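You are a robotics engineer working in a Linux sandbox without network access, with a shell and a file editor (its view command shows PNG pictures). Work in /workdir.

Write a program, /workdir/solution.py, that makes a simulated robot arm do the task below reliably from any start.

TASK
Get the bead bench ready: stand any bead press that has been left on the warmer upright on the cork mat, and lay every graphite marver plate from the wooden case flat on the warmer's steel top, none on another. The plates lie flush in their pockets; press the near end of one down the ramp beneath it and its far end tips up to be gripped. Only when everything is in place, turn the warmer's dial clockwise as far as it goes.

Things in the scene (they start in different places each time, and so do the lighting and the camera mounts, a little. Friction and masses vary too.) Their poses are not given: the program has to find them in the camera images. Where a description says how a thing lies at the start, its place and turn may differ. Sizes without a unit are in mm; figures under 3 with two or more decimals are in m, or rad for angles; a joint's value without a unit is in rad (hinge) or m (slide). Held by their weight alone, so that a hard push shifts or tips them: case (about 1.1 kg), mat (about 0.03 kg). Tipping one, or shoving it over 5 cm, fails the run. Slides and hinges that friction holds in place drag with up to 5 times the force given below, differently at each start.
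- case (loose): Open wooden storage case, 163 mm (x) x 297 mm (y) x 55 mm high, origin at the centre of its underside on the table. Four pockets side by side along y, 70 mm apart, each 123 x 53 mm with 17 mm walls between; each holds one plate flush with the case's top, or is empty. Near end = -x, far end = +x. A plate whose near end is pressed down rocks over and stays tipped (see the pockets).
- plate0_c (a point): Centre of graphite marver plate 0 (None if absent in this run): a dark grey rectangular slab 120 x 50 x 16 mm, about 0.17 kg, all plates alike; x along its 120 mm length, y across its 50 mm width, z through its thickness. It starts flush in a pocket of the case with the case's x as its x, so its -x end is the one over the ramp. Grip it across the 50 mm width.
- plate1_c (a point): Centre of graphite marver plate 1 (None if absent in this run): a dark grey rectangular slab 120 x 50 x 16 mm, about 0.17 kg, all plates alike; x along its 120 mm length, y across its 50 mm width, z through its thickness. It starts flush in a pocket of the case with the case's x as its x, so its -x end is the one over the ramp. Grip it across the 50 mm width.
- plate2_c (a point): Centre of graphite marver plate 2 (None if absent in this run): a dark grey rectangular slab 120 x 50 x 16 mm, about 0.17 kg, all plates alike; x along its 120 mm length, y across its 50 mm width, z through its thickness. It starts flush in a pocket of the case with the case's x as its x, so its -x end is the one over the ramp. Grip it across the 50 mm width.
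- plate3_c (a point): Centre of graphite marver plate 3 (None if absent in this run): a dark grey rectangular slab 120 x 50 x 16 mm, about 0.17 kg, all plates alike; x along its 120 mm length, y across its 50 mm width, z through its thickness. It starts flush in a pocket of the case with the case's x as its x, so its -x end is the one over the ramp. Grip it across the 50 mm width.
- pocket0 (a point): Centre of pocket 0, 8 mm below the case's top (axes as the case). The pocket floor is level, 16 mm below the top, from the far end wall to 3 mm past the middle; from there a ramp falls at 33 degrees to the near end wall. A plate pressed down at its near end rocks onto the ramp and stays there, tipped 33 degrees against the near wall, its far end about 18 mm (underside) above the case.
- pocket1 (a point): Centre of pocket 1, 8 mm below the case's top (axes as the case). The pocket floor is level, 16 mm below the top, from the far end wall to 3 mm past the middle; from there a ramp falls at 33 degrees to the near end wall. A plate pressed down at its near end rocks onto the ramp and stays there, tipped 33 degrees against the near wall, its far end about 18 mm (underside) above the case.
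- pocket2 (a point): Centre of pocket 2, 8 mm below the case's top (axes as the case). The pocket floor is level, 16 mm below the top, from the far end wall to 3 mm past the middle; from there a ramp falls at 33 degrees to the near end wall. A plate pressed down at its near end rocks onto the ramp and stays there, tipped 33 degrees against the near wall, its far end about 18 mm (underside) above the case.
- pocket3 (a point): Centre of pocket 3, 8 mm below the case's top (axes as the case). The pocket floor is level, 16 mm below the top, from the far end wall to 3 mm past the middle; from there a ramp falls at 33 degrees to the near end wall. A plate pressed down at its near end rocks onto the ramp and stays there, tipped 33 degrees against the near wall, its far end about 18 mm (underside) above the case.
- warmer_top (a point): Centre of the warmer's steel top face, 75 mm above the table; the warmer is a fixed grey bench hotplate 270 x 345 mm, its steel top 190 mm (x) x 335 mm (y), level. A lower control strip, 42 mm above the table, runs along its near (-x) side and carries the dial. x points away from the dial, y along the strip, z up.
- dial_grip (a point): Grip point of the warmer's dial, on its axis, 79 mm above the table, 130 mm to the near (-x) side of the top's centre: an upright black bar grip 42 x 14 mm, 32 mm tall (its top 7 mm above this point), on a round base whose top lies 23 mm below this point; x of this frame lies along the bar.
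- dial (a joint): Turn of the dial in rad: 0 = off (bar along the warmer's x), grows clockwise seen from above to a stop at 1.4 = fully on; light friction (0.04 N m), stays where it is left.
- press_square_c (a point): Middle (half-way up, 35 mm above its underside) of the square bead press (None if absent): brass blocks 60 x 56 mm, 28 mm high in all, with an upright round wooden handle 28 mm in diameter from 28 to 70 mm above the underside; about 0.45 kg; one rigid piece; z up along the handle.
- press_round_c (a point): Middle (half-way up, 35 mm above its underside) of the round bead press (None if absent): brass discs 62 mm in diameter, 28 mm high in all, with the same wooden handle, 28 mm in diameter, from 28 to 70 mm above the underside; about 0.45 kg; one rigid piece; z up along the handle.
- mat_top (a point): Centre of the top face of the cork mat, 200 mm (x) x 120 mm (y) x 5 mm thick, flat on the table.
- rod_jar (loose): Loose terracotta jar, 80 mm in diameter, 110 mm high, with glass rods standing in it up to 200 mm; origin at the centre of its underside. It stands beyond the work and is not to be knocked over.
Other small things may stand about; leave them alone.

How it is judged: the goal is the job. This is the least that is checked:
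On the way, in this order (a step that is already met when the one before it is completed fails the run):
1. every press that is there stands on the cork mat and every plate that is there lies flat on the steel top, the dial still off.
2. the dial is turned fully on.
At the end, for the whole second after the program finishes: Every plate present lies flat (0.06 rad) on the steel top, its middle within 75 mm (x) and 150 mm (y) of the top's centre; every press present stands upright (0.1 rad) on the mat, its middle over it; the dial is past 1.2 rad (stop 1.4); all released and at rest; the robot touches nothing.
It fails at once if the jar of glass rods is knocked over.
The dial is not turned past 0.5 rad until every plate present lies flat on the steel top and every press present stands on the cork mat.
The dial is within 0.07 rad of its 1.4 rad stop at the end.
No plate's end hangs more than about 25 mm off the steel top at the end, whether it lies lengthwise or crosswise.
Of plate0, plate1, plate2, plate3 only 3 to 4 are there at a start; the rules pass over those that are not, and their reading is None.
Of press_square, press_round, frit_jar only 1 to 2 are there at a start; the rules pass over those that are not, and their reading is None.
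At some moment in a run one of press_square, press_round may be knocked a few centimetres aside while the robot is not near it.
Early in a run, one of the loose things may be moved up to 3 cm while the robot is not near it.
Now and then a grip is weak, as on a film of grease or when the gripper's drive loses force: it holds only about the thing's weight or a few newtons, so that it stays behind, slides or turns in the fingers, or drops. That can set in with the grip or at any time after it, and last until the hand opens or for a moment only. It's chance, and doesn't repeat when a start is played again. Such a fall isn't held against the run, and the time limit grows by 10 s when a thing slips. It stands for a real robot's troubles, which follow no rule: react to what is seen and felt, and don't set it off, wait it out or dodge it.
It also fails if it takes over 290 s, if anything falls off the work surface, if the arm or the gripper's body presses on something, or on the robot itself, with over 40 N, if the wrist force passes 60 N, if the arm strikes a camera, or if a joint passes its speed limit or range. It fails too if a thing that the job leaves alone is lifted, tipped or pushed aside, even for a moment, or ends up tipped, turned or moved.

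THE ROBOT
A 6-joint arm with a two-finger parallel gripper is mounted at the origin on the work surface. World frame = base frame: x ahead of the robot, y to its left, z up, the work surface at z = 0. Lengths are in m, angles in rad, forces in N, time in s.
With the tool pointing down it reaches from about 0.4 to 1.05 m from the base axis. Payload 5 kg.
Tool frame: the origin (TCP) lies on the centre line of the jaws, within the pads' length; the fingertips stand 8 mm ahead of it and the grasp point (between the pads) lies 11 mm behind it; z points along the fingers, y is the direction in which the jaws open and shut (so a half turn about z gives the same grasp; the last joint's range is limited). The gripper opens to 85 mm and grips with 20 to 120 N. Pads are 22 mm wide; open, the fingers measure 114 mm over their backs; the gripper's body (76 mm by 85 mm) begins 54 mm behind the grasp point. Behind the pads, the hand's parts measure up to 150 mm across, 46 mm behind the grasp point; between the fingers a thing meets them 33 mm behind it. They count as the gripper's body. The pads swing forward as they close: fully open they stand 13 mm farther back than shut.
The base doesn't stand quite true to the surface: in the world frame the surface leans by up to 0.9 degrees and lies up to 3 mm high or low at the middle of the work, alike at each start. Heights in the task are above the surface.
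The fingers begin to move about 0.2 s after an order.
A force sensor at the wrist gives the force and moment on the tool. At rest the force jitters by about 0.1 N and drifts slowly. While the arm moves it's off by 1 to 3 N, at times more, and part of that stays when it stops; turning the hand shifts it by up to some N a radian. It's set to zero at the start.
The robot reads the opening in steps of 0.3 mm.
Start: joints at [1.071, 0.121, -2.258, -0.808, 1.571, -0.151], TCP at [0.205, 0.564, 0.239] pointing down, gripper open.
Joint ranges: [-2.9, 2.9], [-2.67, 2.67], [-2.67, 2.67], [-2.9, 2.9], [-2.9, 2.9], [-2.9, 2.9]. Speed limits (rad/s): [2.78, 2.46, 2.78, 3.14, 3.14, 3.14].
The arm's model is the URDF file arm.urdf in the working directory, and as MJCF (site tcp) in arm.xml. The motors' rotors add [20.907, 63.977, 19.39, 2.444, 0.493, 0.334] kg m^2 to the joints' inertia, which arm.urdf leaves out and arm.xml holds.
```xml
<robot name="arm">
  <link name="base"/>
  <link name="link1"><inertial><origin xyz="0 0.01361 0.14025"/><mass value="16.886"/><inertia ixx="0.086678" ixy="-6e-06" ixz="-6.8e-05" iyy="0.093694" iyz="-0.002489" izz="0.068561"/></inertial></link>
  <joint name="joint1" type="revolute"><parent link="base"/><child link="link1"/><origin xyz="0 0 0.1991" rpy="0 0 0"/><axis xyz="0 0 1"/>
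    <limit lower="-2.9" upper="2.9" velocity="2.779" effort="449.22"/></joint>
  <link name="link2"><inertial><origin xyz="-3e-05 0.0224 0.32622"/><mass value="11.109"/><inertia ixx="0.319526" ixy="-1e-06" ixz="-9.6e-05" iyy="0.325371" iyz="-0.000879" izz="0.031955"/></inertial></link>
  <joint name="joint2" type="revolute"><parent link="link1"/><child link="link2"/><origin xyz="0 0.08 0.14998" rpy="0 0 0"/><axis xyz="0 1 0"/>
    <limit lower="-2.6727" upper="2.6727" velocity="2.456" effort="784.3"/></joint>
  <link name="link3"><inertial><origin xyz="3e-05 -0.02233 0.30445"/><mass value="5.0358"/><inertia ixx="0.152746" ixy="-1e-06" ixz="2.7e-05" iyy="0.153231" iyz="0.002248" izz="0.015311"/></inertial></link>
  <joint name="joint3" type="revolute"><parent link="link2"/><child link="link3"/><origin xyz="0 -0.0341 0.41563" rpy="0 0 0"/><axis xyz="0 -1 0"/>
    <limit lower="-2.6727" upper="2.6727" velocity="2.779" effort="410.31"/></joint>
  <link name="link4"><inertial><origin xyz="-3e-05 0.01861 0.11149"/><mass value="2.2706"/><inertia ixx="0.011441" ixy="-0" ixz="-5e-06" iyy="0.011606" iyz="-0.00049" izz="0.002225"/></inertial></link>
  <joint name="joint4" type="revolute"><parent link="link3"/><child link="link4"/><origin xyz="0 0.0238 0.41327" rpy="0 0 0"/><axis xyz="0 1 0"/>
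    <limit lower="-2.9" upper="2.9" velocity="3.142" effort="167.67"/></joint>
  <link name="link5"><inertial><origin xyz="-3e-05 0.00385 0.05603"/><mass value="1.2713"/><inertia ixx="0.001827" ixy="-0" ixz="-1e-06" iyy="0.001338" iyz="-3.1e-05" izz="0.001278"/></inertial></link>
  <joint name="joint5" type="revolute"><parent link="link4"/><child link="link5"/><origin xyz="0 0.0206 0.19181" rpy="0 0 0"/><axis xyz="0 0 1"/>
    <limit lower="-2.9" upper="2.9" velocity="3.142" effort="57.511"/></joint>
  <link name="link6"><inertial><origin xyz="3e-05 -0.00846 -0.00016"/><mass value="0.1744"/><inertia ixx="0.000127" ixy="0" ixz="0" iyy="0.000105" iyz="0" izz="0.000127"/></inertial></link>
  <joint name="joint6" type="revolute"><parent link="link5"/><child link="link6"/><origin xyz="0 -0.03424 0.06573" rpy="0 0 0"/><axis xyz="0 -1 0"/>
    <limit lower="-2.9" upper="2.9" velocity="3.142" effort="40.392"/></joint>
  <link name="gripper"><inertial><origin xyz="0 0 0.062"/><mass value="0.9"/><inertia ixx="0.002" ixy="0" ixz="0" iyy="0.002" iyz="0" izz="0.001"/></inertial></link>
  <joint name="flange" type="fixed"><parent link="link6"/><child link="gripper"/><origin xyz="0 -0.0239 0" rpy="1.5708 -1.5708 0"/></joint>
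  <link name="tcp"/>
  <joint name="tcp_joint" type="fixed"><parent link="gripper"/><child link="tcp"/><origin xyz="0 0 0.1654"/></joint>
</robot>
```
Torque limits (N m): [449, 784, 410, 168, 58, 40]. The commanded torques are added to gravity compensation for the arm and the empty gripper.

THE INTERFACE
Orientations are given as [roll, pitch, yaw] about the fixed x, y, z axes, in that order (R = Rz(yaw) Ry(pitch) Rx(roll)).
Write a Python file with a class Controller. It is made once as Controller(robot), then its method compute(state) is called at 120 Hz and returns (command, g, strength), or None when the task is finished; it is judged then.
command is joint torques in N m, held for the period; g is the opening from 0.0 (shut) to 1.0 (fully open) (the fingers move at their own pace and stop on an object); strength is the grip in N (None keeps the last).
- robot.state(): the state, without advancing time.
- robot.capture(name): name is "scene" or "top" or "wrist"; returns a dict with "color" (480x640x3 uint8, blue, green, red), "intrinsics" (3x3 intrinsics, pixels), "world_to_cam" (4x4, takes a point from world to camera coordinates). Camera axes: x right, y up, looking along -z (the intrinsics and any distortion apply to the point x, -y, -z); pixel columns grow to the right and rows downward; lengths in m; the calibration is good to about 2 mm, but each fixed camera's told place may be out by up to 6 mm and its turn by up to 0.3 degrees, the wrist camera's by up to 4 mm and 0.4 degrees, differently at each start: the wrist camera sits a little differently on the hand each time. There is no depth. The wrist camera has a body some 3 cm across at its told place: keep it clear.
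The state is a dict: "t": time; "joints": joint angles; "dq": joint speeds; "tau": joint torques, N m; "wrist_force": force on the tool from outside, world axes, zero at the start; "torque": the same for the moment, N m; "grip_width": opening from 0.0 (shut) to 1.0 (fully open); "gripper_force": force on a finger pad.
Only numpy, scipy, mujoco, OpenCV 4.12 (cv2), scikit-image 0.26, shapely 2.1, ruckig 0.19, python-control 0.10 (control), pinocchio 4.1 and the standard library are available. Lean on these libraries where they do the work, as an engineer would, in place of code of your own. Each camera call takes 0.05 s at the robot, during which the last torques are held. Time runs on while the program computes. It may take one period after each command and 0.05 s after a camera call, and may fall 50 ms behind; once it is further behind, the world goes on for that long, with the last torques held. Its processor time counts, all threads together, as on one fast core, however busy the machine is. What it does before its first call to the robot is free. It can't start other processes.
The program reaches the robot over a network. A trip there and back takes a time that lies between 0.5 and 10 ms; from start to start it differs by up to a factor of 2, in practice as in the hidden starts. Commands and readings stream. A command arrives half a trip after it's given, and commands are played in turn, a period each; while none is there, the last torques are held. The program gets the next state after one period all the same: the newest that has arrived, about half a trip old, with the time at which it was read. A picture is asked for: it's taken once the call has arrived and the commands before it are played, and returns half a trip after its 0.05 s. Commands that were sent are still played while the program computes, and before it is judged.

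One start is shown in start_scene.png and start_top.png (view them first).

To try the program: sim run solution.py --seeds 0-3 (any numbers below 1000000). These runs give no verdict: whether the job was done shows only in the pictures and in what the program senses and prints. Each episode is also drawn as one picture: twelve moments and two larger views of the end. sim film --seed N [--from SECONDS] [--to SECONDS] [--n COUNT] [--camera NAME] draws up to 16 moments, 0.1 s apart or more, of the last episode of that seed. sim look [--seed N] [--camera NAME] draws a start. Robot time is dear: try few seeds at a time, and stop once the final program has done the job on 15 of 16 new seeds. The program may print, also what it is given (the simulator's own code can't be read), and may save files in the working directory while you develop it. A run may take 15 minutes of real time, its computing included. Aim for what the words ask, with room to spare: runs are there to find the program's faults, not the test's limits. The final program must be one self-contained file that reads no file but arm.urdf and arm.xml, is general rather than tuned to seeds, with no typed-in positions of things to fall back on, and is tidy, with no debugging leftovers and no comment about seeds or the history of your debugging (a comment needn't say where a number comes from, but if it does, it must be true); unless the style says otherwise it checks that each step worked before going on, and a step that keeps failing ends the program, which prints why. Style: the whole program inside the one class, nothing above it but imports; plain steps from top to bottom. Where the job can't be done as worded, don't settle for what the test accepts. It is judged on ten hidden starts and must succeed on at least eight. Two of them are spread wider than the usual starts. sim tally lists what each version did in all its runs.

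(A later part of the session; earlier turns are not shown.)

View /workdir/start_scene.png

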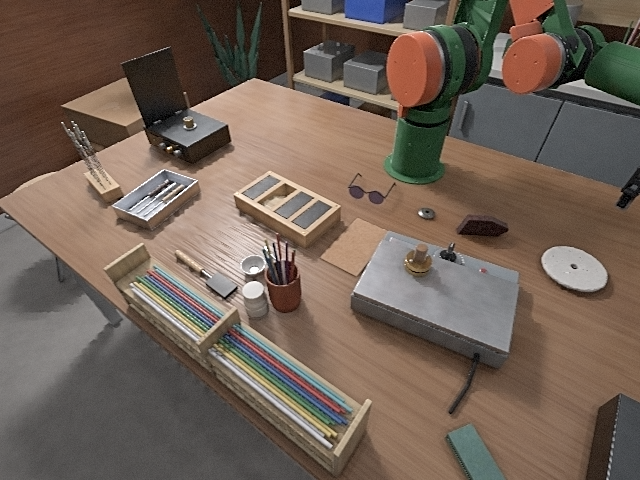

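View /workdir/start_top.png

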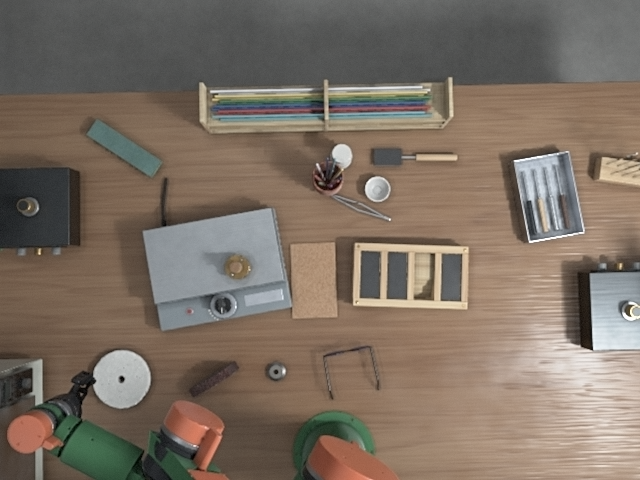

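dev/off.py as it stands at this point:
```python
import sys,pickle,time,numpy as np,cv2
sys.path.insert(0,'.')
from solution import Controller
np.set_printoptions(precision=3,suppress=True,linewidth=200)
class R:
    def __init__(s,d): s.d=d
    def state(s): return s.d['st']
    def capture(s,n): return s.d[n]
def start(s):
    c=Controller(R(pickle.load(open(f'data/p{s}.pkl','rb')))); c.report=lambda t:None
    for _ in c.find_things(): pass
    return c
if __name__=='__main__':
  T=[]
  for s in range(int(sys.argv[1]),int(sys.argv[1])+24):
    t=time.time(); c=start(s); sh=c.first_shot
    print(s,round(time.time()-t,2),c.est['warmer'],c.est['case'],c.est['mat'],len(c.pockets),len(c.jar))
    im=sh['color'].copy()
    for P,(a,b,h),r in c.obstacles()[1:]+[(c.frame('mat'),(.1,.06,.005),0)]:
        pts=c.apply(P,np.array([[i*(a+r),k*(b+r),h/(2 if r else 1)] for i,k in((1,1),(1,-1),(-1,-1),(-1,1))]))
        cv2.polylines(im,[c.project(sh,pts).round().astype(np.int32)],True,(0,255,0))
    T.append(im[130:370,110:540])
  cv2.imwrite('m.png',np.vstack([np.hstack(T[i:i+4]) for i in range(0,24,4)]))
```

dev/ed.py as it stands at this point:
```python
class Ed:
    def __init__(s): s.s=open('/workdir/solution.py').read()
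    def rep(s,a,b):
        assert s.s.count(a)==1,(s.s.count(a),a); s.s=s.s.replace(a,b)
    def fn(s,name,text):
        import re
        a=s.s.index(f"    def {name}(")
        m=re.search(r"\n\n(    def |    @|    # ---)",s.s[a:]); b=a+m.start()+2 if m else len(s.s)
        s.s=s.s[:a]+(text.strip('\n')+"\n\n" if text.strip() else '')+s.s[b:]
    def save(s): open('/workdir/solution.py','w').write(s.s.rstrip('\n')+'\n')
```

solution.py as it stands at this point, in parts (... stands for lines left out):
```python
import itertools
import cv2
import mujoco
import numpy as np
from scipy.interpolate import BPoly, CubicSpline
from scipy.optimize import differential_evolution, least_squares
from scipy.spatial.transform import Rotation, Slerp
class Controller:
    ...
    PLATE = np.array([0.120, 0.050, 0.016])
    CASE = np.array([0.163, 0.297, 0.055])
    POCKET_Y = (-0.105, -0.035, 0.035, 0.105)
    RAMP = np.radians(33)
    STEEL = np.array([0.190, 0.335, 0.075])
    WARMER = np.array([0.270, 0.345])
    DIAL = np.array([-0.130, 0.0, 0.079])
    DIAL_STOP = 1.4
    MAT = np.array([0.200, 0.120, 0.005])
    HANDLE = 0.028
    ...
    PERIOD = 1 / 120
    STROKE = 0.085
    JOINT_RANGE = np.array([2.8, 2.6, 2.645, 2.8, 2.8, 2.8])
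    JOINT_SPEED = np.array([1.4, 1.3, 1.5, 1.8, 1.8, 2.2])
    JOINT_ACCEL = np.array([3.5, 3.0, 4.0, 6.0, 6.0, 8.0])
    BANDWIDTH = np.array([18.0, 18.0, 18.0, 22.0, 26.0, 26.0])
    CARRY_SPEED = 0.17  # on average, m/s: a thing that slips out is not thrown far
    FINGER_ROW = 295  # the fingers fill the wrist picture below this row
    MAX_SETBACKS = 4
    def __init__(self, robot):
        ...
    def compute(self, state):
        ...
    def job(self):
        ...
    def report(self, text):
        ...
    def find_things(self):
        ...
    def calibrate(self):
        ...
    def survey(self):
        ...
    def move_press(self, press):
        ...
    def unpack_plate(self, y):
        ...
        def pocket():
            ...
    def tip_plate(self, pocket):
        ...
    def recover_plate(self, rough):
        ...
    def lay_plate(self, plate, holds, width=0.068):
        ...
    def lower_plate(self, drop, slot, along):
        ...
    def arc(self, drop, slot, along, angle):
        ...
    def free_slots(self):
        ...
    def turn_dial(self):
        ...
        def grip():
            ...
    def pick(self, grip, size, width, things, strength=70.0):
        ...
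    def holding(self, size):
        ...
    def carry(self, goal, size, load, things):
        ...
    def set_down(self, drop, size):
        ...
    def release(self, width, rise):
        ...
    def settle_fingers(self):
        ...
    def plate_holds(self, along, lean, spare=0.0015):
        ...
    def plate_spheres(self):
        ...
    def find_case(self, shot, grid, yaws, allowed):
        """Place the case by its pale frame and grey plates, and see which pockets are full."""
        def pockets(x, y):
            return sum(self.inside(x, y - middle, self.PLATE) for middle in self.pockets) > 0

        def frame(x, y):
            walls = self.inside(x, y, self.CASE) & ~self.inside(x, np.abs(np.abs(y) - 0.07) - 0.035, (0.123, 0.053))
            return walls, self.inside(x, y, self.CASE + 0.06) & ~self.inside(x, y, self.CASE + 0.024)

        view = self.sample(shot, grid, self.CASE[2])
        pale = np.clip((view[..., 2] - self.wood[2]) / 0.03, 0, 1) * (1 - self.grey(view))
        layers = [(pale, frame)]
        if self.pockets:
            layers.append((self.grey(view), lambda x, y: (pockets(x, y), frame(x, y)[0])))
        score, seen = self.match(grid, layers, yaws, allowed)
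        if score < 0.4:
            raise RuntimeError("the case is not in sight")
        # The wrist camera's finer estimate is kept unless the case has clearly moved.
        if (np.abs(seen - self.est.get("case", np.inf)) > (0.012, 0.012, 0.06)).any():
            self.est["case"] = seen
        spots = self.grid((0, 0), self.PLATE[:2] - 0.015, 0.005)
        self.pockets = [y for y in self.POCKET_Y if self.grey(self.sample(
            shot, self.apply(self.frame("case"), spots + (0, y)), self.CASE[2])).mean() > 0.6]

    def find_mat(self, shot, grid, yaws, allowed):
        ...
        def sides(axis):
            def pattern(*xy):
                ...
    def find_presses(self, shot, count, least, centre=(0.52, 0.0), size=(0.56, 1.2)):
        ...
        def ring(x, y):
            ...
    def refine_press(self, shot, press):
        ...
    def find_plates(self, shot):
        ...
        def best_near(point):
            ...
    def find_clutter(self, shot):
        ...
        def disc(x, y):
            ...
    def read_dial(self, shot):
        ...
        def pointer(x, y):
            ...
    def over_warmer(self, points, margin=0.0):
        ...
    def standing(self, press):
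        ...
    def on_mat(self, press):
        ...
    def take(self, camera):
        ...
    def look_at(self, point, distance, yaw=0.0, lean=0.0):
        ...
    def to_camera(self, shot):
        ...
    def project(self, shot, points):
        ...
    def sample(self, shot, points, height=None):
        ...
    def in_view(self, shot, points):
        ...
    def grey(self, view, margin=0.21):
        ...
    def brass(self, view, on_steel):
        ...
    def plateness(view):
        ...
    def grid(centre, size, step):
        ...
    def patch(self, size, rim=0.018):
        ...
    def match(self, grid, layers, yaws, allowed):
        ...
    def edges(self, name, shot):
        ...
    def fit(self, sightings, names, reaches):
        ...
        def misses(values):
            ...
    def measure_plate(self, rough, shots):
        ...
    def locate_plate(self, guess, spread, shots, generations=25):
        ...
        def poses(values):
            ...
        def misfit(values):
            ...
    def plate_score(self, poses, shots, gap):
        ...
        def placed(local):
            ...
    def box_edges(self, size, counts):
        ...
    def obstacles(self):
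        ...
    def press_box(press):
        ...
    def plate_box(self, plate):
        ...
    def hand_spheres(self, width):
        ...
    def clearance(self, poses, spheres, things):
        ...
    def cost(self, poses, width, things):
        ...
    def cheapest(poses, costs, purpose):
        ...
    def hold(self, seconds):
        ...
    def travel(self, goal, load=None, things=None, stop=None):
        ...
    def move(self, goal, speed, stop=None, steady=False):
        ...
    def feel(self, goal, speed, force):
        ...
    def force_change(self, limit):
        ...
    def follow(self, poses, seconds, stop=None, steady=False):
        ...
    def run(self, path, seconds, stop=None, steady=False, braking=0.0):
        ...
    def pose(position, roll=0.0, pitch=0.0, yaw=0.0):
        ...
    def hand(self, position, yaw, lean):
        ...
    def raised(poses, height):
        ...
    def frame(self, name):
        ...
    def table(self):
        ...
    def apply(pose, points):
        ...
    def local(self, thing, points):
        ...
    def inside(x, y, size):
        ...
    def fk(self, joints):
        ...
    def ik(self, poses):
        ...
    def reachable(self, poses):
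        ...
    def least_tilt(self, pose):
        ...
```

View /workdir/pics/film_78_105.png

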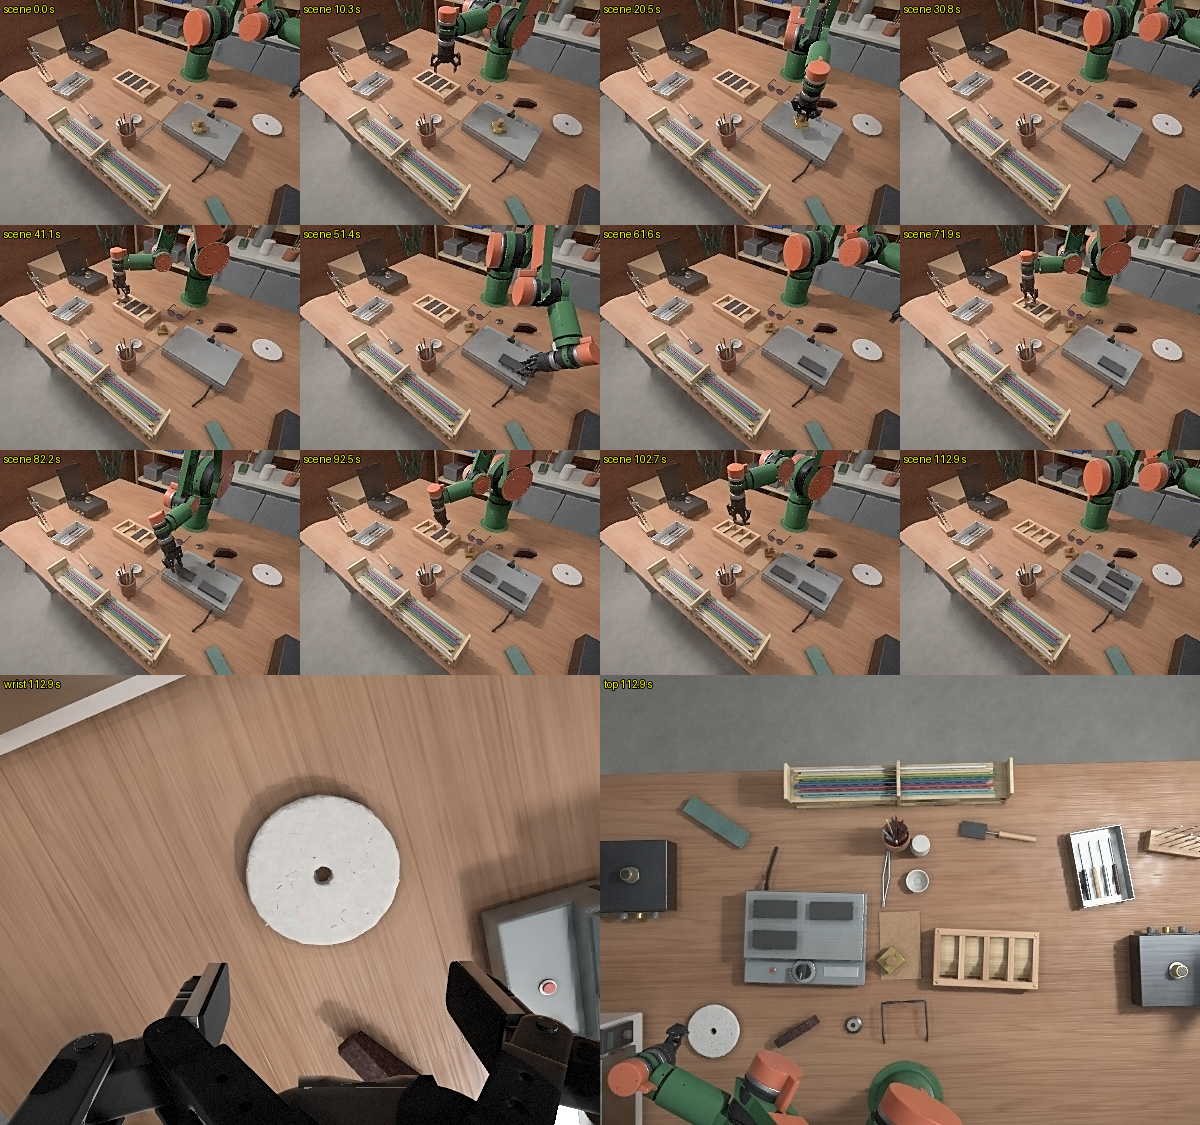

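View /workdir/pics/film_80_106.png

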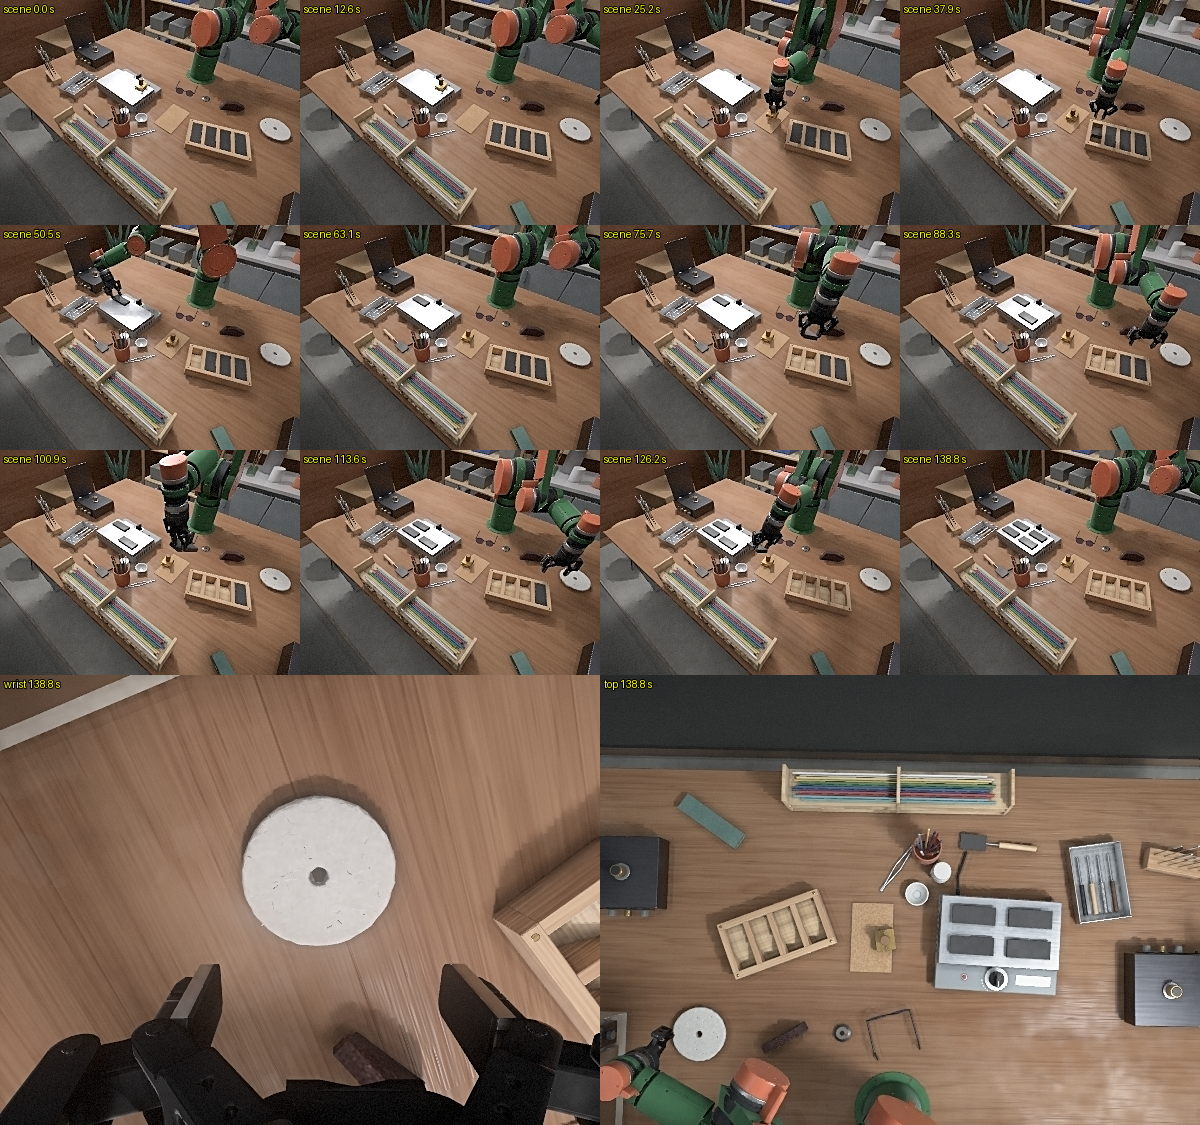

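```bash
cd /workdir && ls dev data | head -120; cat dev/probe*.py | head -40; sim look --help 2>&1 | head -20
```

```text
data:
explore.pkl
out_0.txt
out_1.txt
out_12.txt
out_13.txt
out_14.txt
out_15.txt
out_18.txt
out_2.txt
out_3.txt
out_33.txt
out_4.txt
out_41.txt
out_44.txt
out_6.txt
out_9.txt
p0.pkl
p1.pkl
p10.pkl
p11.pkl
p12.pkl
p13.pkl
p14.pkl
p15.pkl
p16.pkl
p17.pkl
p18.pkl
p19.pkl
p2.pkl
p20.pkl
p21.pkl
p22.pkl
p23.pkl
p24.pkl
p25.pkl
p26.pkl
p27.pkl
p28.pkl
p29.pkl
p3.pkl
p30.pkl
p31.pkl
p32.pkl
p33.pkl
p34.pkl
p35.pkl
p36.pkl
p37.pkl
p38.pkl
p39.pkl
p4.pkl
p40.pkl
p41.pkl
p42.pkl
p43.pkl
p44.pkl
p45.pkl
p46.pkl
p47.pkl
p5.pkl
p6.pkl
p7.pkl
p8.pkl
p9.pkl
run_0.pkl
run_1.pkl
run_12.pkl
run_13.pkl
run_14.pkl
run_15.pkl
run_18.pkl
run_2.pkl
run_3.pkl
run_33.pkl
run_4.pkl
run_41.pkl
run_44.pkl
run_6.pkl
run_9.pkl
run_d14.pkl
run_d18.pkl
run_d6.pkl
run_d9.pkl
run_e13.pkl
run_e15.pkl
run_e18.pkl
run_k33.pkl
val_100.txt
val_101.txt
val_102.txt
val_103.txt
val_104.txt
val_105.txt
val_106.txt
val_107.txt

dev:
base.py
diff.py
drop.py
dry.py
e_clean.py
ed.py
go.sh
harness.py
lie.py
merge.py
off.py
peaks.py
plot.py
probe.py
rep.py
shots.py
solution_pre_clean.py
stray.py
t.py
v1.py
v10.py
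v11.py
import pickle
class Controller:
    def __init__(s, robot):
        d={n:robot.capture(n) for n in ("top","scene","wrist")}
        d['st']=robot.state()
        pickle.dump(d,open('data/last.pkl','wb'))
    def compute(s,state):
        return None
usage: sim look [-h] [--seed SEED] [--camera CAMERA]

options:
  -h, --help       show this help message and exit
  --seed SEED
  --camera CAMERA
```

```bash
cd /workdir && for s in 105 106; do sim run dev/probe.py --seeds $s >/dev/null 2>&1; mv data/last.pkl data/p$s.pkl; done
cat > dev/col.py <<'EOF'
import sys,pickle,numpy as np,cv2
sys.path.insert(0,'.'); sys.path.insert(0,'dev')
from off import *
import off
rows=[]
for s in list(range(48))+[105,106]:
    c=Controller(R(pickle.load(open(f'data/p{s}.pkl','rb')))); c.report=lambda t:None
    sc=[]; m=c.match
    def rec(*a):
        r=m(*a); sc.append(round(float(r[0]),2)); return r
    c.match=rec
    for _ in c.find_things(): pass
    sh=c.first_shot
    g=c.grid((0,0),(0.25,0.38),0.002); x,y=g[...,0],g[...,1]
    v=c.sample(sh,c.apply(c.frame('case'),g),c.CASE[2])
    walls=c.inside(x,y,c.CASE-0.008)&~c.inside(x,np.abs(np.abs(y)-0.07)-0.035,(0.131,0.061))
    rim=c.inside(x,y,c.CASE+0.06)&~c.inside(x,y,c.CASE+0.024)
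    g=c.grid((0,0),(0.18,0.1),0.002); vm=c.sample(sh,c.apply(c.frame('mat'),g),c.MAT[2])
    print(s,sc,'walls-rim',np.median(v[walls],0)-np.median(v[rim],0),'walls-wood',np.median(v[walls],0)-c.wood,'mat-wood',np.median(vm.reshape(-1,3),0)-c.wood)
EOF
python dev/col.py
```

```text
0 [0.92, 0.67, 0.87, 0.95, 0.1, 0.55] walls-rim [ 0.368 -0.161  0.017] walls-wood [ 0.291 -0.134  0.017] mat-wood [ 0.017 -0.072  0.024]
1 [0.91, 0.8, 0.88, 0.94, 0.21, 0.59] walls-rim [ 0.407 -0.176  0.065] walls-wood [ 0.45  -0.166  0.063] mat-wood [0.155 0.    0.043]
2 [0.85, 0.67, 0.51, 0.91, 0.87, 0.65] walls-rim [ 0.424 -0.166  0.024] walls-wood [ 0.355 -0.143  0.025] mat-wood [-0.241 -0.053  0.009]
3 [0.85, 0.89, 0.55, 0.92, 0.86, 0.7] walls-rim [ 0.43  -0.125  0.045] walls-wood [ 0.482 -0.121  0.041] mat-wood [0.093 0.011 0.01 ]
4 [0.89, 0.83, 0.89, 0.94, 0.13, 0.65] walls-rim [ 0.273 -0.088  0.031] walls-wood [ 0.329 -0.086  0.029] mat-wood [ 0.03  -0.009  0.028]
5 [0.91, 0.81, 0.88, 0.92, 0.09, 0.69] walls-rim [ 0.332 -0.127  0.048] walls-wood [ 0.489 -0.159  0.044] mat-wood [0.305 0.001 0.032]
6 [0.86, 0.55, 0.84, 0.84, 0.79, 0.81] walls-rim [ 0.372 -0.166  0.012] walls-wood [ 0.384 -0.15   0.01 ] mat-wood [ 0.033 -0.059  0.025]
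7 [0.9, 0.9, 0.86, 0.97, 0.15, 0.75] walls-rim [ 0.382 -0.101  0.058] walls-wood [ 0.476 -0.112  0.055] mat-wood [ 0.194 -0.004  0.032]
8 [0.91, 0.75, 0.86, 0.95, 0.15, 0.65] walls-rim [ 0.378 -0.112  0.034] walls-wood [ 0.433 -0.098  0.033] mat-wood [ 0.176 -0.011  0.043]
9 [0.92, 0.62, 0.86, 0.92, 0.13, 0.69] walls-rim [ 0.363 -0.098  0.016] walls-wood [ 0.267 -0.091  0.014] mat-wood [ 0.225 -0.004  0.028]
10 [0.92, 0.75, 0.85, 0.97, 0.26, 0.65] walls-rim [ 0.334 -0.114  0.042] walls-wood [ 0.252 -0.087  0.041] mat-wood [ 0.176 -0.024  0.053]
11 [0.9, 0.68, 0.84, 0.88, 0.12, 0.64] walls-rim [ 0.457 -0.171  0.021] walls-wood [ 0.378 -0.133  0.019] mat-wood [ 0.131 -0.067  0.019]
12 [0.96, 0.82, 0.78, 0.13, 0.13, 0.59] walls-rim [ 0.374 -0.183  0.038] walls-wood [ 0.416 -0.176  0.036] mat-wood [ 0.311 -0.041  0.012]
13 [0.9, 0.77, 0.87, 0.92, 0.11, 0.62] walls-rim [ 0.364 -0.096  0.044] walls-wood [ 0.389 -0.096  0.043] mat-wood [0.179 0.007 0.036]
14 [0.89, 0.81, 0.87, 0.94, 0.14, 0.75] walls-rim [ 0.395 -0.108  0.047] walls-wood [ 0.427 -0.128  0.044] mat-wood [0.239 0.009 0.035]
15 [0.89, 0.78, 0.85, 0.87, 0.12, 0.73] walls-rim [ 0.291 -0.108  0.04 ] walls-wood [ 0.319 -0.118  0.038] mat-wood [ 0.124 -0.007  0.023]
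16 [0.93, 0.91, 0.86, 1.0, 0.19, 0.59] walls-rim [ 0.452 -0.184  0.045] walls-wood [ 0.19  -0.149  0.046] mat-wood [ 0.088 -0.095  0.019]
17 [0.9, 0.79, 0.85, 0.86, 0.13, 0.64] walls-rim [ 0.359 -0.088  0.037] walls-wood [ 0.383 -0.081  0.036] mat-wood [0.197 0.046 0.019]
18 [0.94, 0.91, 0.7, 0.17, 0.17, 0.68] walls-rim [ 0.267 -0.145  0.045] walls-wood [ 0.181 -0.126  0.043] mat-wood [ 0.081 -0.021  0.012]
19 [0.9, 0.82, 0.85, 0.93, 0.14, 0.79] walls-rim [ 0.239 -0.099  0.029] walls-wood [ 0.335 -0.119  0.025] mat-wood [ 0.06  -0.043  0.036]
20 [0.89, 0.77, 0.86, 0.79, 0.14, 0.7] walls-rim [ 0.321 -0.088  0.053] walls-wood [ 0.238 -0.072  0.054] mat-wood [0.128 0.007 0.026]
21 [0.89, 0.67, 0.87, 0.93, 0.11, 0.61] walls-rim [ 0.293 -0.123  0.028] walls-wood [ 0.135 -0.102  0.029] mat-wood [ 0.095 -0.01   0.026]
22 [0.91, 0.89, 0.87, 0.99, 0.23, 0.7] walls-rim [ 0.411 -0.134  0.05 ] walls-wood [ 0.322 -0.119  0.049] mat-wood [ 0.164 -0.003  0.049]
23 [0.85, 0.73, 0.88, 0.95, 0.91, 0.78] walls-rim [ 0.362 -0.108  0.047] walls-wood [ 0.27  -0.081  0.049] mat-wood [ 0.184 -0.002  0.05 ]
24 [0.87, 0.83, 0.86, 0.88, 0.85, 0.69] walls-rim [ 0.345 -0.142  0.033] walls-wood [ 0.363 -0.12   0.032] mat-wood [ 0.14  -0.05   0.022]
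25 [0.92, 0.73, 0.67, 0.85, 0.14, 0.57] walls-rim [ 0.487 -0.132  0.029] walls-wood [ 0.402 -0.116  0.027] mat-wood [ 0.183 -0.013  0.008]
26 [0.91, 0.64, 0.74, 0.83, 0.12, 0.62] walls-rim [ 0.358 -0.13   0.024] walls-wood [ 0.268 -0.107  0.025] mat-wood [ 0.167 -0.033  0.01 ]
27 [0.89, 0.82, 0.79, 0.97, 0.13, 0.57] walls-rim [ 0.35  -0.125  0.05 ] walls-wood [ 0.383 -0.125  0.045] mat-wood [ 0.184 -0.035  0.043]
28 [0.91, 0.77, 0.9, 0.91, 0.1, 0.63] walls-rim [ 0.42  -0.2    0.036] walls-wood [ 0.317 -0.179  0.035] mat-wood [ 0.139 -0.087  0.035]
29 [0.87, 0.52, 0.71, 0.89, 0.88, 0.76] walls-rim [ 0.364 -0.175  0.016] walls-wood [ 0.296 -0.144  0.013] mat-wood [-0.058 -0.027  0.013]
30 [0.94, 0.81, 0.85, 0.13, 0.13, 0.55] walls-rim [ 0.329 -0.169  0.049] walls-wood [ 0.36  -0.155  0.048] mat-wood [ 0.124 -0.084  0.024]
31 [0.85, 0.84, 0.88, 0.96, 0.95, 0.68] walls-rim [ 0.405 -0.088  0.058] walls-wood [ 0.302 -0.063  0.058] mat-wood [0.28  0.013 0.034]
32 [0.86, 0.81, 0.88, 0.98, 0.98, 0.77] walls-rim [ 0.354 -0.177  0.044] walls-wood [ 0.255 -0.151  0.043] mat-wood [ 0.159 -0.046  0.048]
33 [0.87, 0.74, 0.81, 0.98, 0.94, 0.71] walls-rim [ 0.285 -0.132  0.03 ] walls-wood [ 0.221 -0.125  0.031] mat-wood [ 0.122 -0.081  0.016]
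34 [0.9, 0.82, 0.85, 0.83, 0.12, 0.59] walls-rim [ 0.314 -0.14   0.041] walls-wood [ 0.376 -0.124  0.043] mat-wood [ 0.088 -0.024  0.037]
35 [0.88, 0.9, 0.85, 0.88, 0.11, 0.66] walls-rim [ 0.333 -0.14   0.041] walls-wood [ 0.339 -0.156  0.037] mat-wood [ 0.113 -0.009  0.019]
36 [0.88, 0.84, 0.89, 0.82, 0.06, 0.62] walls-rim [ 0.44  -0.176  0.031] walls-wood [ 0.34  -0.14   0.034] mat-wood [ 0.171 -0.051  0.03 ]
37 [0.93, 0.69, 0.6, 0.74, 0.11, 0.81] walls-rim [ 0.446 -0.192  0.018] walls-wood [ 0.327 -0.167  0.019] mat-wood [ 0.168 -0.048 -0.002]
38 [0.94, 0.78, 0.85, 0.1, 0.1, 0.54] walls-rim [ 0.339 -0.181  0.046] walls-wood [ 0.416 -0.171  0.046] mat-wood [ 0.106 -0.073  0.034]
39 [0.9, 0.87, 0.89, 0.95, 0.11, 0.69] walls-rim [ 0.234 -0.142  0.031] walls-wood [ 0.139 -0.123  0.032] mat-wood [0.174 0.003 0.033]
40 [0.91, 0.86, 0.86, 0.98, 0.19, 0.45] walls-rim [ 0.388 -0.129  0.06 ] walls-wood [ 0.388 -0.115  0.058] mat-wood [0.156 0.013 0.033]
41 [0.9, 0.78, 0.89, 0.94, 0.27, 0.31] walls-rim [ 0.344 -0.122  0.058] walls-wood [ 0.452 -0.163  0.055] mat-wood [ 0.172 -0.042  0.05 ]
42 [0.89, 0.85, 0.69, 0.85, 0.15, 0.62] walls-rim [ 0.343 -0.166  0.048] walls-wood [ 0.427 -0.146  0.05 ] mat-wood [ 0.167 -0.035  0.005]
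43 [0.89, 0.78, 0.86, 0.94, 0.09, 0.7] walls-rim [ 0.38  -0.113  0.038] walls-wood [ 0.315 -0.093  0.035] mat-wood [ 0.117 -0.038  0.033]
44 [0.86, 0.77, 0.64, 0.91, 0.91, 0.8] walls-rim [ 0.374 -0.106  0.025] walls-wood [ 0.354 -0.098  0.024] mat-wood [-0.285 -0.009  0.023]
45 [0.91, 0.79, 0.88, 0.89, 0.25, 0.57] walls-rim [ 0.357 -0.14   0.067] walls-wood [ 0.249 -0.124  0.067] mat-wood [ 0.2   -0.013  0.052]
46 [0.84, 0.76, 0.8, 0.89, 0.86, 0.67] walls-rim [ 0.339 -0.113  0.047] walls-wood [ 0.412 -0.11   0.047] mat-wood [ 0.158 -0.008  0.037]
47 [0.91, 0.89, 0.89, 0.96, 0.14, 0.71] walls-rim [ 0.344 -0.123  0.047] walls-wood [ 0.229 -0.096  0.048] mat-wood [ 0.16  -0.009  0.037]
105 [0.9, 0.53, 0.85, 0.98, 0.1, 0.63] walls-rim [ 0.285 -0.102  0.019] walls-wood [ 0.309 -0.091  0.015] mat-wood [ 0.078 -0.019  0.028]
106 [0.92, 0.6, 0.89, 0.92, 0.12, 0.62] walls-rim [ 0.441 -0.154  0.013] walls-wood [ 0.328 -0.119  0.015] mat-wood [ 0.289 -0.037  0.028]
```

```bash
cd /workdir && python - <<'EOF'
import sys; sys.path.insert(0,'dev')
from ed import Ed
e=Ed()
e.rep('''        pale = np.clip((view[..., 2] - self.wood[2]) / 0.03, 0, 1) * (1 - self.grey(view))
''','''        pale = np.clip((view - self.wood) @ (1, -2, 4) / 0.5, 0, 1) * (1 - self.grey(view))
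''')
e.save()
EOF
cat > dev/col2.py <<'EOF'
import sys,pickle,numpy as np,cv2,glob
sys.path.insert(0,'.'); sys.path.insert(0,'dev')
from off import *
import solution_pre_clean as old
def run(C,s):
    c=C(R(pickle.load(open(f'data/p{s}.pkl','rb')))); c.report=lambda t:None
    sc=[]; m=c.match
    def rec(*a):
        r=m(*a); sc.append((round(float(r[0]),2),r[1])); return r
    c.match=rec
    for _ in c.find_things(): pass
    return c,sc
def local(c,sh,sc):
    x,y,yaw=c.est['case']; g=c.grid((x,y),(.5,.5),.003)
    try: c.find_case(sh,g,yaw+np.radians(np.arange(-12,13,2)),np.linalg.norm(g-(x,y),axis=-1)<.045)
    except RuntimeError: pass
    return sc[-1][0],((sc[-1][1]-(x,y,yaw))*1e3).round()
for s in list(range(48))+[105,106]:
    c,sc=run(Controller,s); o,so=run(old.Controller,s)
    d=(c.est['case']-o.est['case'])*1e3; n=len(c.pockets),len(o.pockets)
    c.pockets=[]; o.pockets=[]
    print(s,sc[1][0],so[1][0],d.round(),n,'frame only',*local(c,c.first_shot,sc),'old',local(o,o.first_shot,so)[0])
for f in ['3','4','33','41','44','12','13','15']:
    c,sc=run(Controller,int(f)); L,S,x=pickle.load(open(f'data/run_{f}.pkl','rb')); out=[]
    for s in [s for s in S if s['camera']=='top'][1:]:
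        c.robot.d['top']={k:s[k] for k in('color','intrinsics','world_to_cam')}; g=c.take('top')
        try:
            while 1: next(g)
        except StopIteration as e: sh=e.value
        c.est={k:v.copy() for k,v in s['est'].items()}; c.pockets=list(s['pockets'])
        n=len(c.pockets); r=local(c,sh,sc); out.append(f"{n}:{r[0]}{r[1]}")
    print(f,*out)
EOF
python dev/col2.py
```

```text
0 0.9 0.67 [ 0. -4.  0.] (4, 4) frame only 0.94 [0. 3. 0.] old 0.49
1 0.77 0.8 [0. 0. 0.] (3, 3) frame only 0.91 [ 0.  0. 35.] old 0.97
2 0.78 0.67 [0. 0. 0.] (3, 3) frame only 0.95 [ -3.   0. -35.] old 0.7
3 0.82 0.89 [0. 0. 0.] (4, 4) frame only 0.88 [  0.   0. -35.] old 0.99
4 0.81 0.83 [0. 0. 0.] (4, 4) frame only 0.81 [ 0.  0. 35.] old 0.86
5 0.62 0.81 [ 0. -4.  0.] (3, 3) frame only 0.6 [  0.   3. -35.] old 0.99
6 0.82 0.55 [4. 0. 0.] (4, 4) frame only 0.84 [0. 0. 0.] old 0.31
7 0.79 0.9 [0. 0. 0.] (4, 4) frame only 0.77 [0. 0. 0.] old 0.99
8 0.72 0.75 [0. 0. 0.] (3, 3) frame only 0.85 [0. 0. 0.] old 0.91
9 0.82 0.62 [ 0. -4.  0.] (4, 4) frame only 0.86 [  0.   0. -35.] old 0.43
10 0.72 0.75 [ 0. -4.  0.] (3, 3) frame only 0.91 [  0.   0. -35.] old 0.96
11 0.87 0.68 [0. 0. 0.] (4, 4) frame only 0.92 [0. 0. 0.] old 0.54
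12 0.77 0.82 [0. 0. 0.] (3, 3) frame only 0.83 [-3. -3. 35.] old 0.9
13 0.7 0.77 [ 0. -4.  0.] (3, 3) frame only 0.85 [3. 0. 0.] old 0.98
14 0.72 0.81 [0. 0. 0.] (3, 3) frame only 0.8 [0. 0. 0.] old 0.98
15 0.67 0.78 [ -4.   0. -52.] (3, 3) frame only 0.77 [ 0.  0. 35.] old 0.97
16 0.91 0.91 [0. 0. 0.] (4, 4) frame only 0.93 [0. 0. 0.] old 0.93
17 0.75 0.79 [0. 0. 0.] (4, 4) frame only 0.87 [  0.   0. -35.] old 0.93
18 0.88 0.91 [-4.  0.  0.] (4, 4) frame only 0.91 [ 0. -3.  0.] old 0.98
19 0.77 0.82 [ 4. -4.  0.] (4, 4) frame only 0.69 [0. 3. 0.] old 0.8
20 0.76 0.77 [0. 0. 0.] (3, 3) frame only 0.94 [  0.   0. -35.] old 0.96
21 0.65 0.67 [0. 0. 0.] (3, 3) frame only 0.78 [0. 0. 0.] old 0.83
22 0.89 0.89 [0. 0. 0.] (4, 4) frame only 0.97 [0. 3. 0.] old 0.97
23 0.75 0.73 [-4.  0.  0.] (3, 3) frame only 0.94 [3. 3. 0.] old 0.88
24 0.83 0.83 [0. 0. 0.] (4, 4) frame only 0.87 [  0.   0. -35.] old 0.86
25 0.83 0.73 [0. 0. 0.] (4, 4) frame only 0.95 [0. 3. 0.] old 0.77
26 0.75 0.64 [ 0. -4.  0.] (3, 3) frame only 0.92 [0. 0. 0.] old 0.71
27 0.76 0.82 [4. 0. 0.] (3, 3) frame only 0.88 [-3.  0.  0.] old 1.0
28 0.78 0.77 [ 0. -4.  0.] (3, 3) frame only 0.92 [  0.   0. -35.] old 0.9
29 0.8 0.52 [4. 0. 0.] (3, 3) frame only 0.95 [0. 0. 0.] old 0.41
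30 0.73 0.81 [-4.  0.  0.] (3, 3) frame only 0.8 [ 3.  3. 35.] old 0.95
31 0.83 0.84 [0. 4. 0.] (4, 4) frame only 0.93 [-3.  0. 35.] old 0.92
32 0.8 0.81 [0. 0. 0.] (3, 3) frame only 0.96 [ 0.  0. 35.] old 0.96
33 0.78 0.74 [4. 0. 0.] (3, 3) frame only 0.9 [0. 0. 0.] old 0.84
34 0.78 0.82 [ 0.  0. 52.] (4, 4) frame only 0.88 [  3.   0. -35.] old 0.92
35 0.82 0.9 [0. 0. 0.] (4, 4) frame only 0.8 [0. 0. 0.] old 0.97
36 0.88 0.84 [-4.  0.  0.] (4, 4) frame only 0.96 [  0.   0. -35.] old 0.87
37 0.9 0.69 [4. 0. 0.] (4, 4) frame only 0.94 [ 0. -3.  0.] old 0.52
38 0.72 0.78 [-4.  0.  0.] (3, 3) frame only 0.82 [0. 0. 0.] old 0.94
39 0.85 0.87 [0. 0. 0.] (4, 4) frame only 0.85 [ 0.  0. 35.] old 0.89
40 0.85 0.86 [0. 0. 0.] (4, 4) frame only 0.94 [ 0. -3.  0.] old 0.96
41 0.63 0.78 [ 4. -4. 52.] (3, 3) frame only 0.65 [-3.  0.  0.] old 0.94
42 0.81 0.85 [0. 0. 0.] (4, 4) frame only 0.85 [ -3.   0. -35.] old 0.92
43 0.77 0.78 [0. 0. 0.] (3, 3) frame only 0.94 [0. 0. 0.] old 0.96
44 0.86 0.77 [  0.   0. -52.] (4, 4) frame only 0.92 [ 0.  0. 35.] old 0.74
45 0.8 0.79 [0. 0. 0.] (3, 3) frame only 0.97 [3. 0. 0.] old 0.94
46 0.7 0.76 [0. 0. 0.] (3, 3) frame only 0.84 [-3.  0.  0.] old 0.95
47 0.87 0.89 [  0.   0. -52.] (4, 4) frame only 0.93 [ 0.  0. 35.] old 0.95
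105 0.71 0.53 [4. 0. 0.] (3, 3) frame only 0.81 [0. 0. 0.] old 0.46
106 0.88 0.6 [-4.  0.  0.] (4, 4) frame only 0.93 [3. 0. 0.] old 0.38
3 4:0.83[ 0. -3.  0.] 4:0.83[3. 0. 0.] 4:0.83[3. 0. 0.] 4:0.73[-3. -3.  0.] 3:0.69[-3. -3.  0.] 2:0.62[-3. -3.  0.] 1:0.43[-3. -3.  0.] 0:0.86[ 0. -3.  0.]
4 4:0.82[-3.  0.  0.] 4:0.81[-3.  0.  0.] 4:0.82[-3.  0.  0.] 4:0.71[-3.  0.  0.] 3:0.67[-3.  0.  0.] 2:0.6[-3.  0.  0.] 1:0.4[-3.  0.  0.] 0:0.8[-3.  0.  0.] 0:0.8[-3.  0.  0.]
33 3:0.89[3. 3. 0.] 3:0.89[3. 3. 0.] 3:0.89[3. 3. 0.] 3:0.75[3. 3. 0.] 2:0.89[3. 3. 0.] 2:0.68[3. 3. 0.] 1:0.46[3. 0. 0.] 0:0.92[3. 0. 0.] 0:0.92[3. 0. 0.]
41 3:0.73[-3.  0.  0.] 3:0.73[-3.  0.  0.] 3:0.59[-3.  0.  0.] 2:0.51[-3.  0.  0.] 1:0.31[-3.  0.  0.] 0:0.63[-3.  0.  0.] 0:0.63[-3.  0.  0.]
44 4:0.87[-3.  0.  0.] 4:0.87[-3.  0.  0.] 4:0.87[-3.  0.  0.] 4:0.87[-3.  0.  0.] 4:0.77[-3.  0.  0.] 3:0.74[-3.  0.  0.] 2:0.67[-3.  0.  0.] 1:0.47[-3.  0.  0.] 0:0.95[-3.  0.  0.] 0:0.95[-3.  0.  0.]
12 3:0.85[0. 6. 0.] 3:0.85[-3.  6.  0.] 3:0.77[0. 3. 0.] 2:0.85[0. 3. 0.] 2:0.71[0. 3. 0.] 1:0.86[-3.  6.  0.] 1:0.56[-3.  6.  0.] 0:0.82[-6. -3.  0.] 0:0.82[-6. -3.  0.]
13 3:0.8[-3. -3.  0.] 3:0.8[-3. -3.  0.] 3:0.8[-3. -3.  0.] 3:0.67[ 0. -3.  0.] 2:0.79[ 0. -3.  0.] 2:0.79[ 0. -3.  0.] 2:0.72[ 0. -3.  0.] 2:0.6[ 0. -3.  0.] 1:0.51[ 0. -3.  0.] 0:0.84[-3. -3.  0.] 0:0.83[-3. -3.  0.] 0:0.85[-3. -3.  0.]
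15 3:0.77[ 0. -3.  0.] 3:0.77[ 0. -3.  0.] 3:0.76[ 0. -3.  0.] 3:0.77[ 0. -3.  0.] 3:0.64[-3. -3.  0.] 2:0.76[-3. -3.  0.] 2:0.65[ 0. -3.  0.] 2:0.57[-3. -3.  0.] 1:0.38[-3. -3.  0.] 0:0.76[-3. -3.  0.] 0:0.76[-3. -3.  0.] 0:0.75[-3. -3.  0.] 0:0.76[-3. -3.  0.]
```

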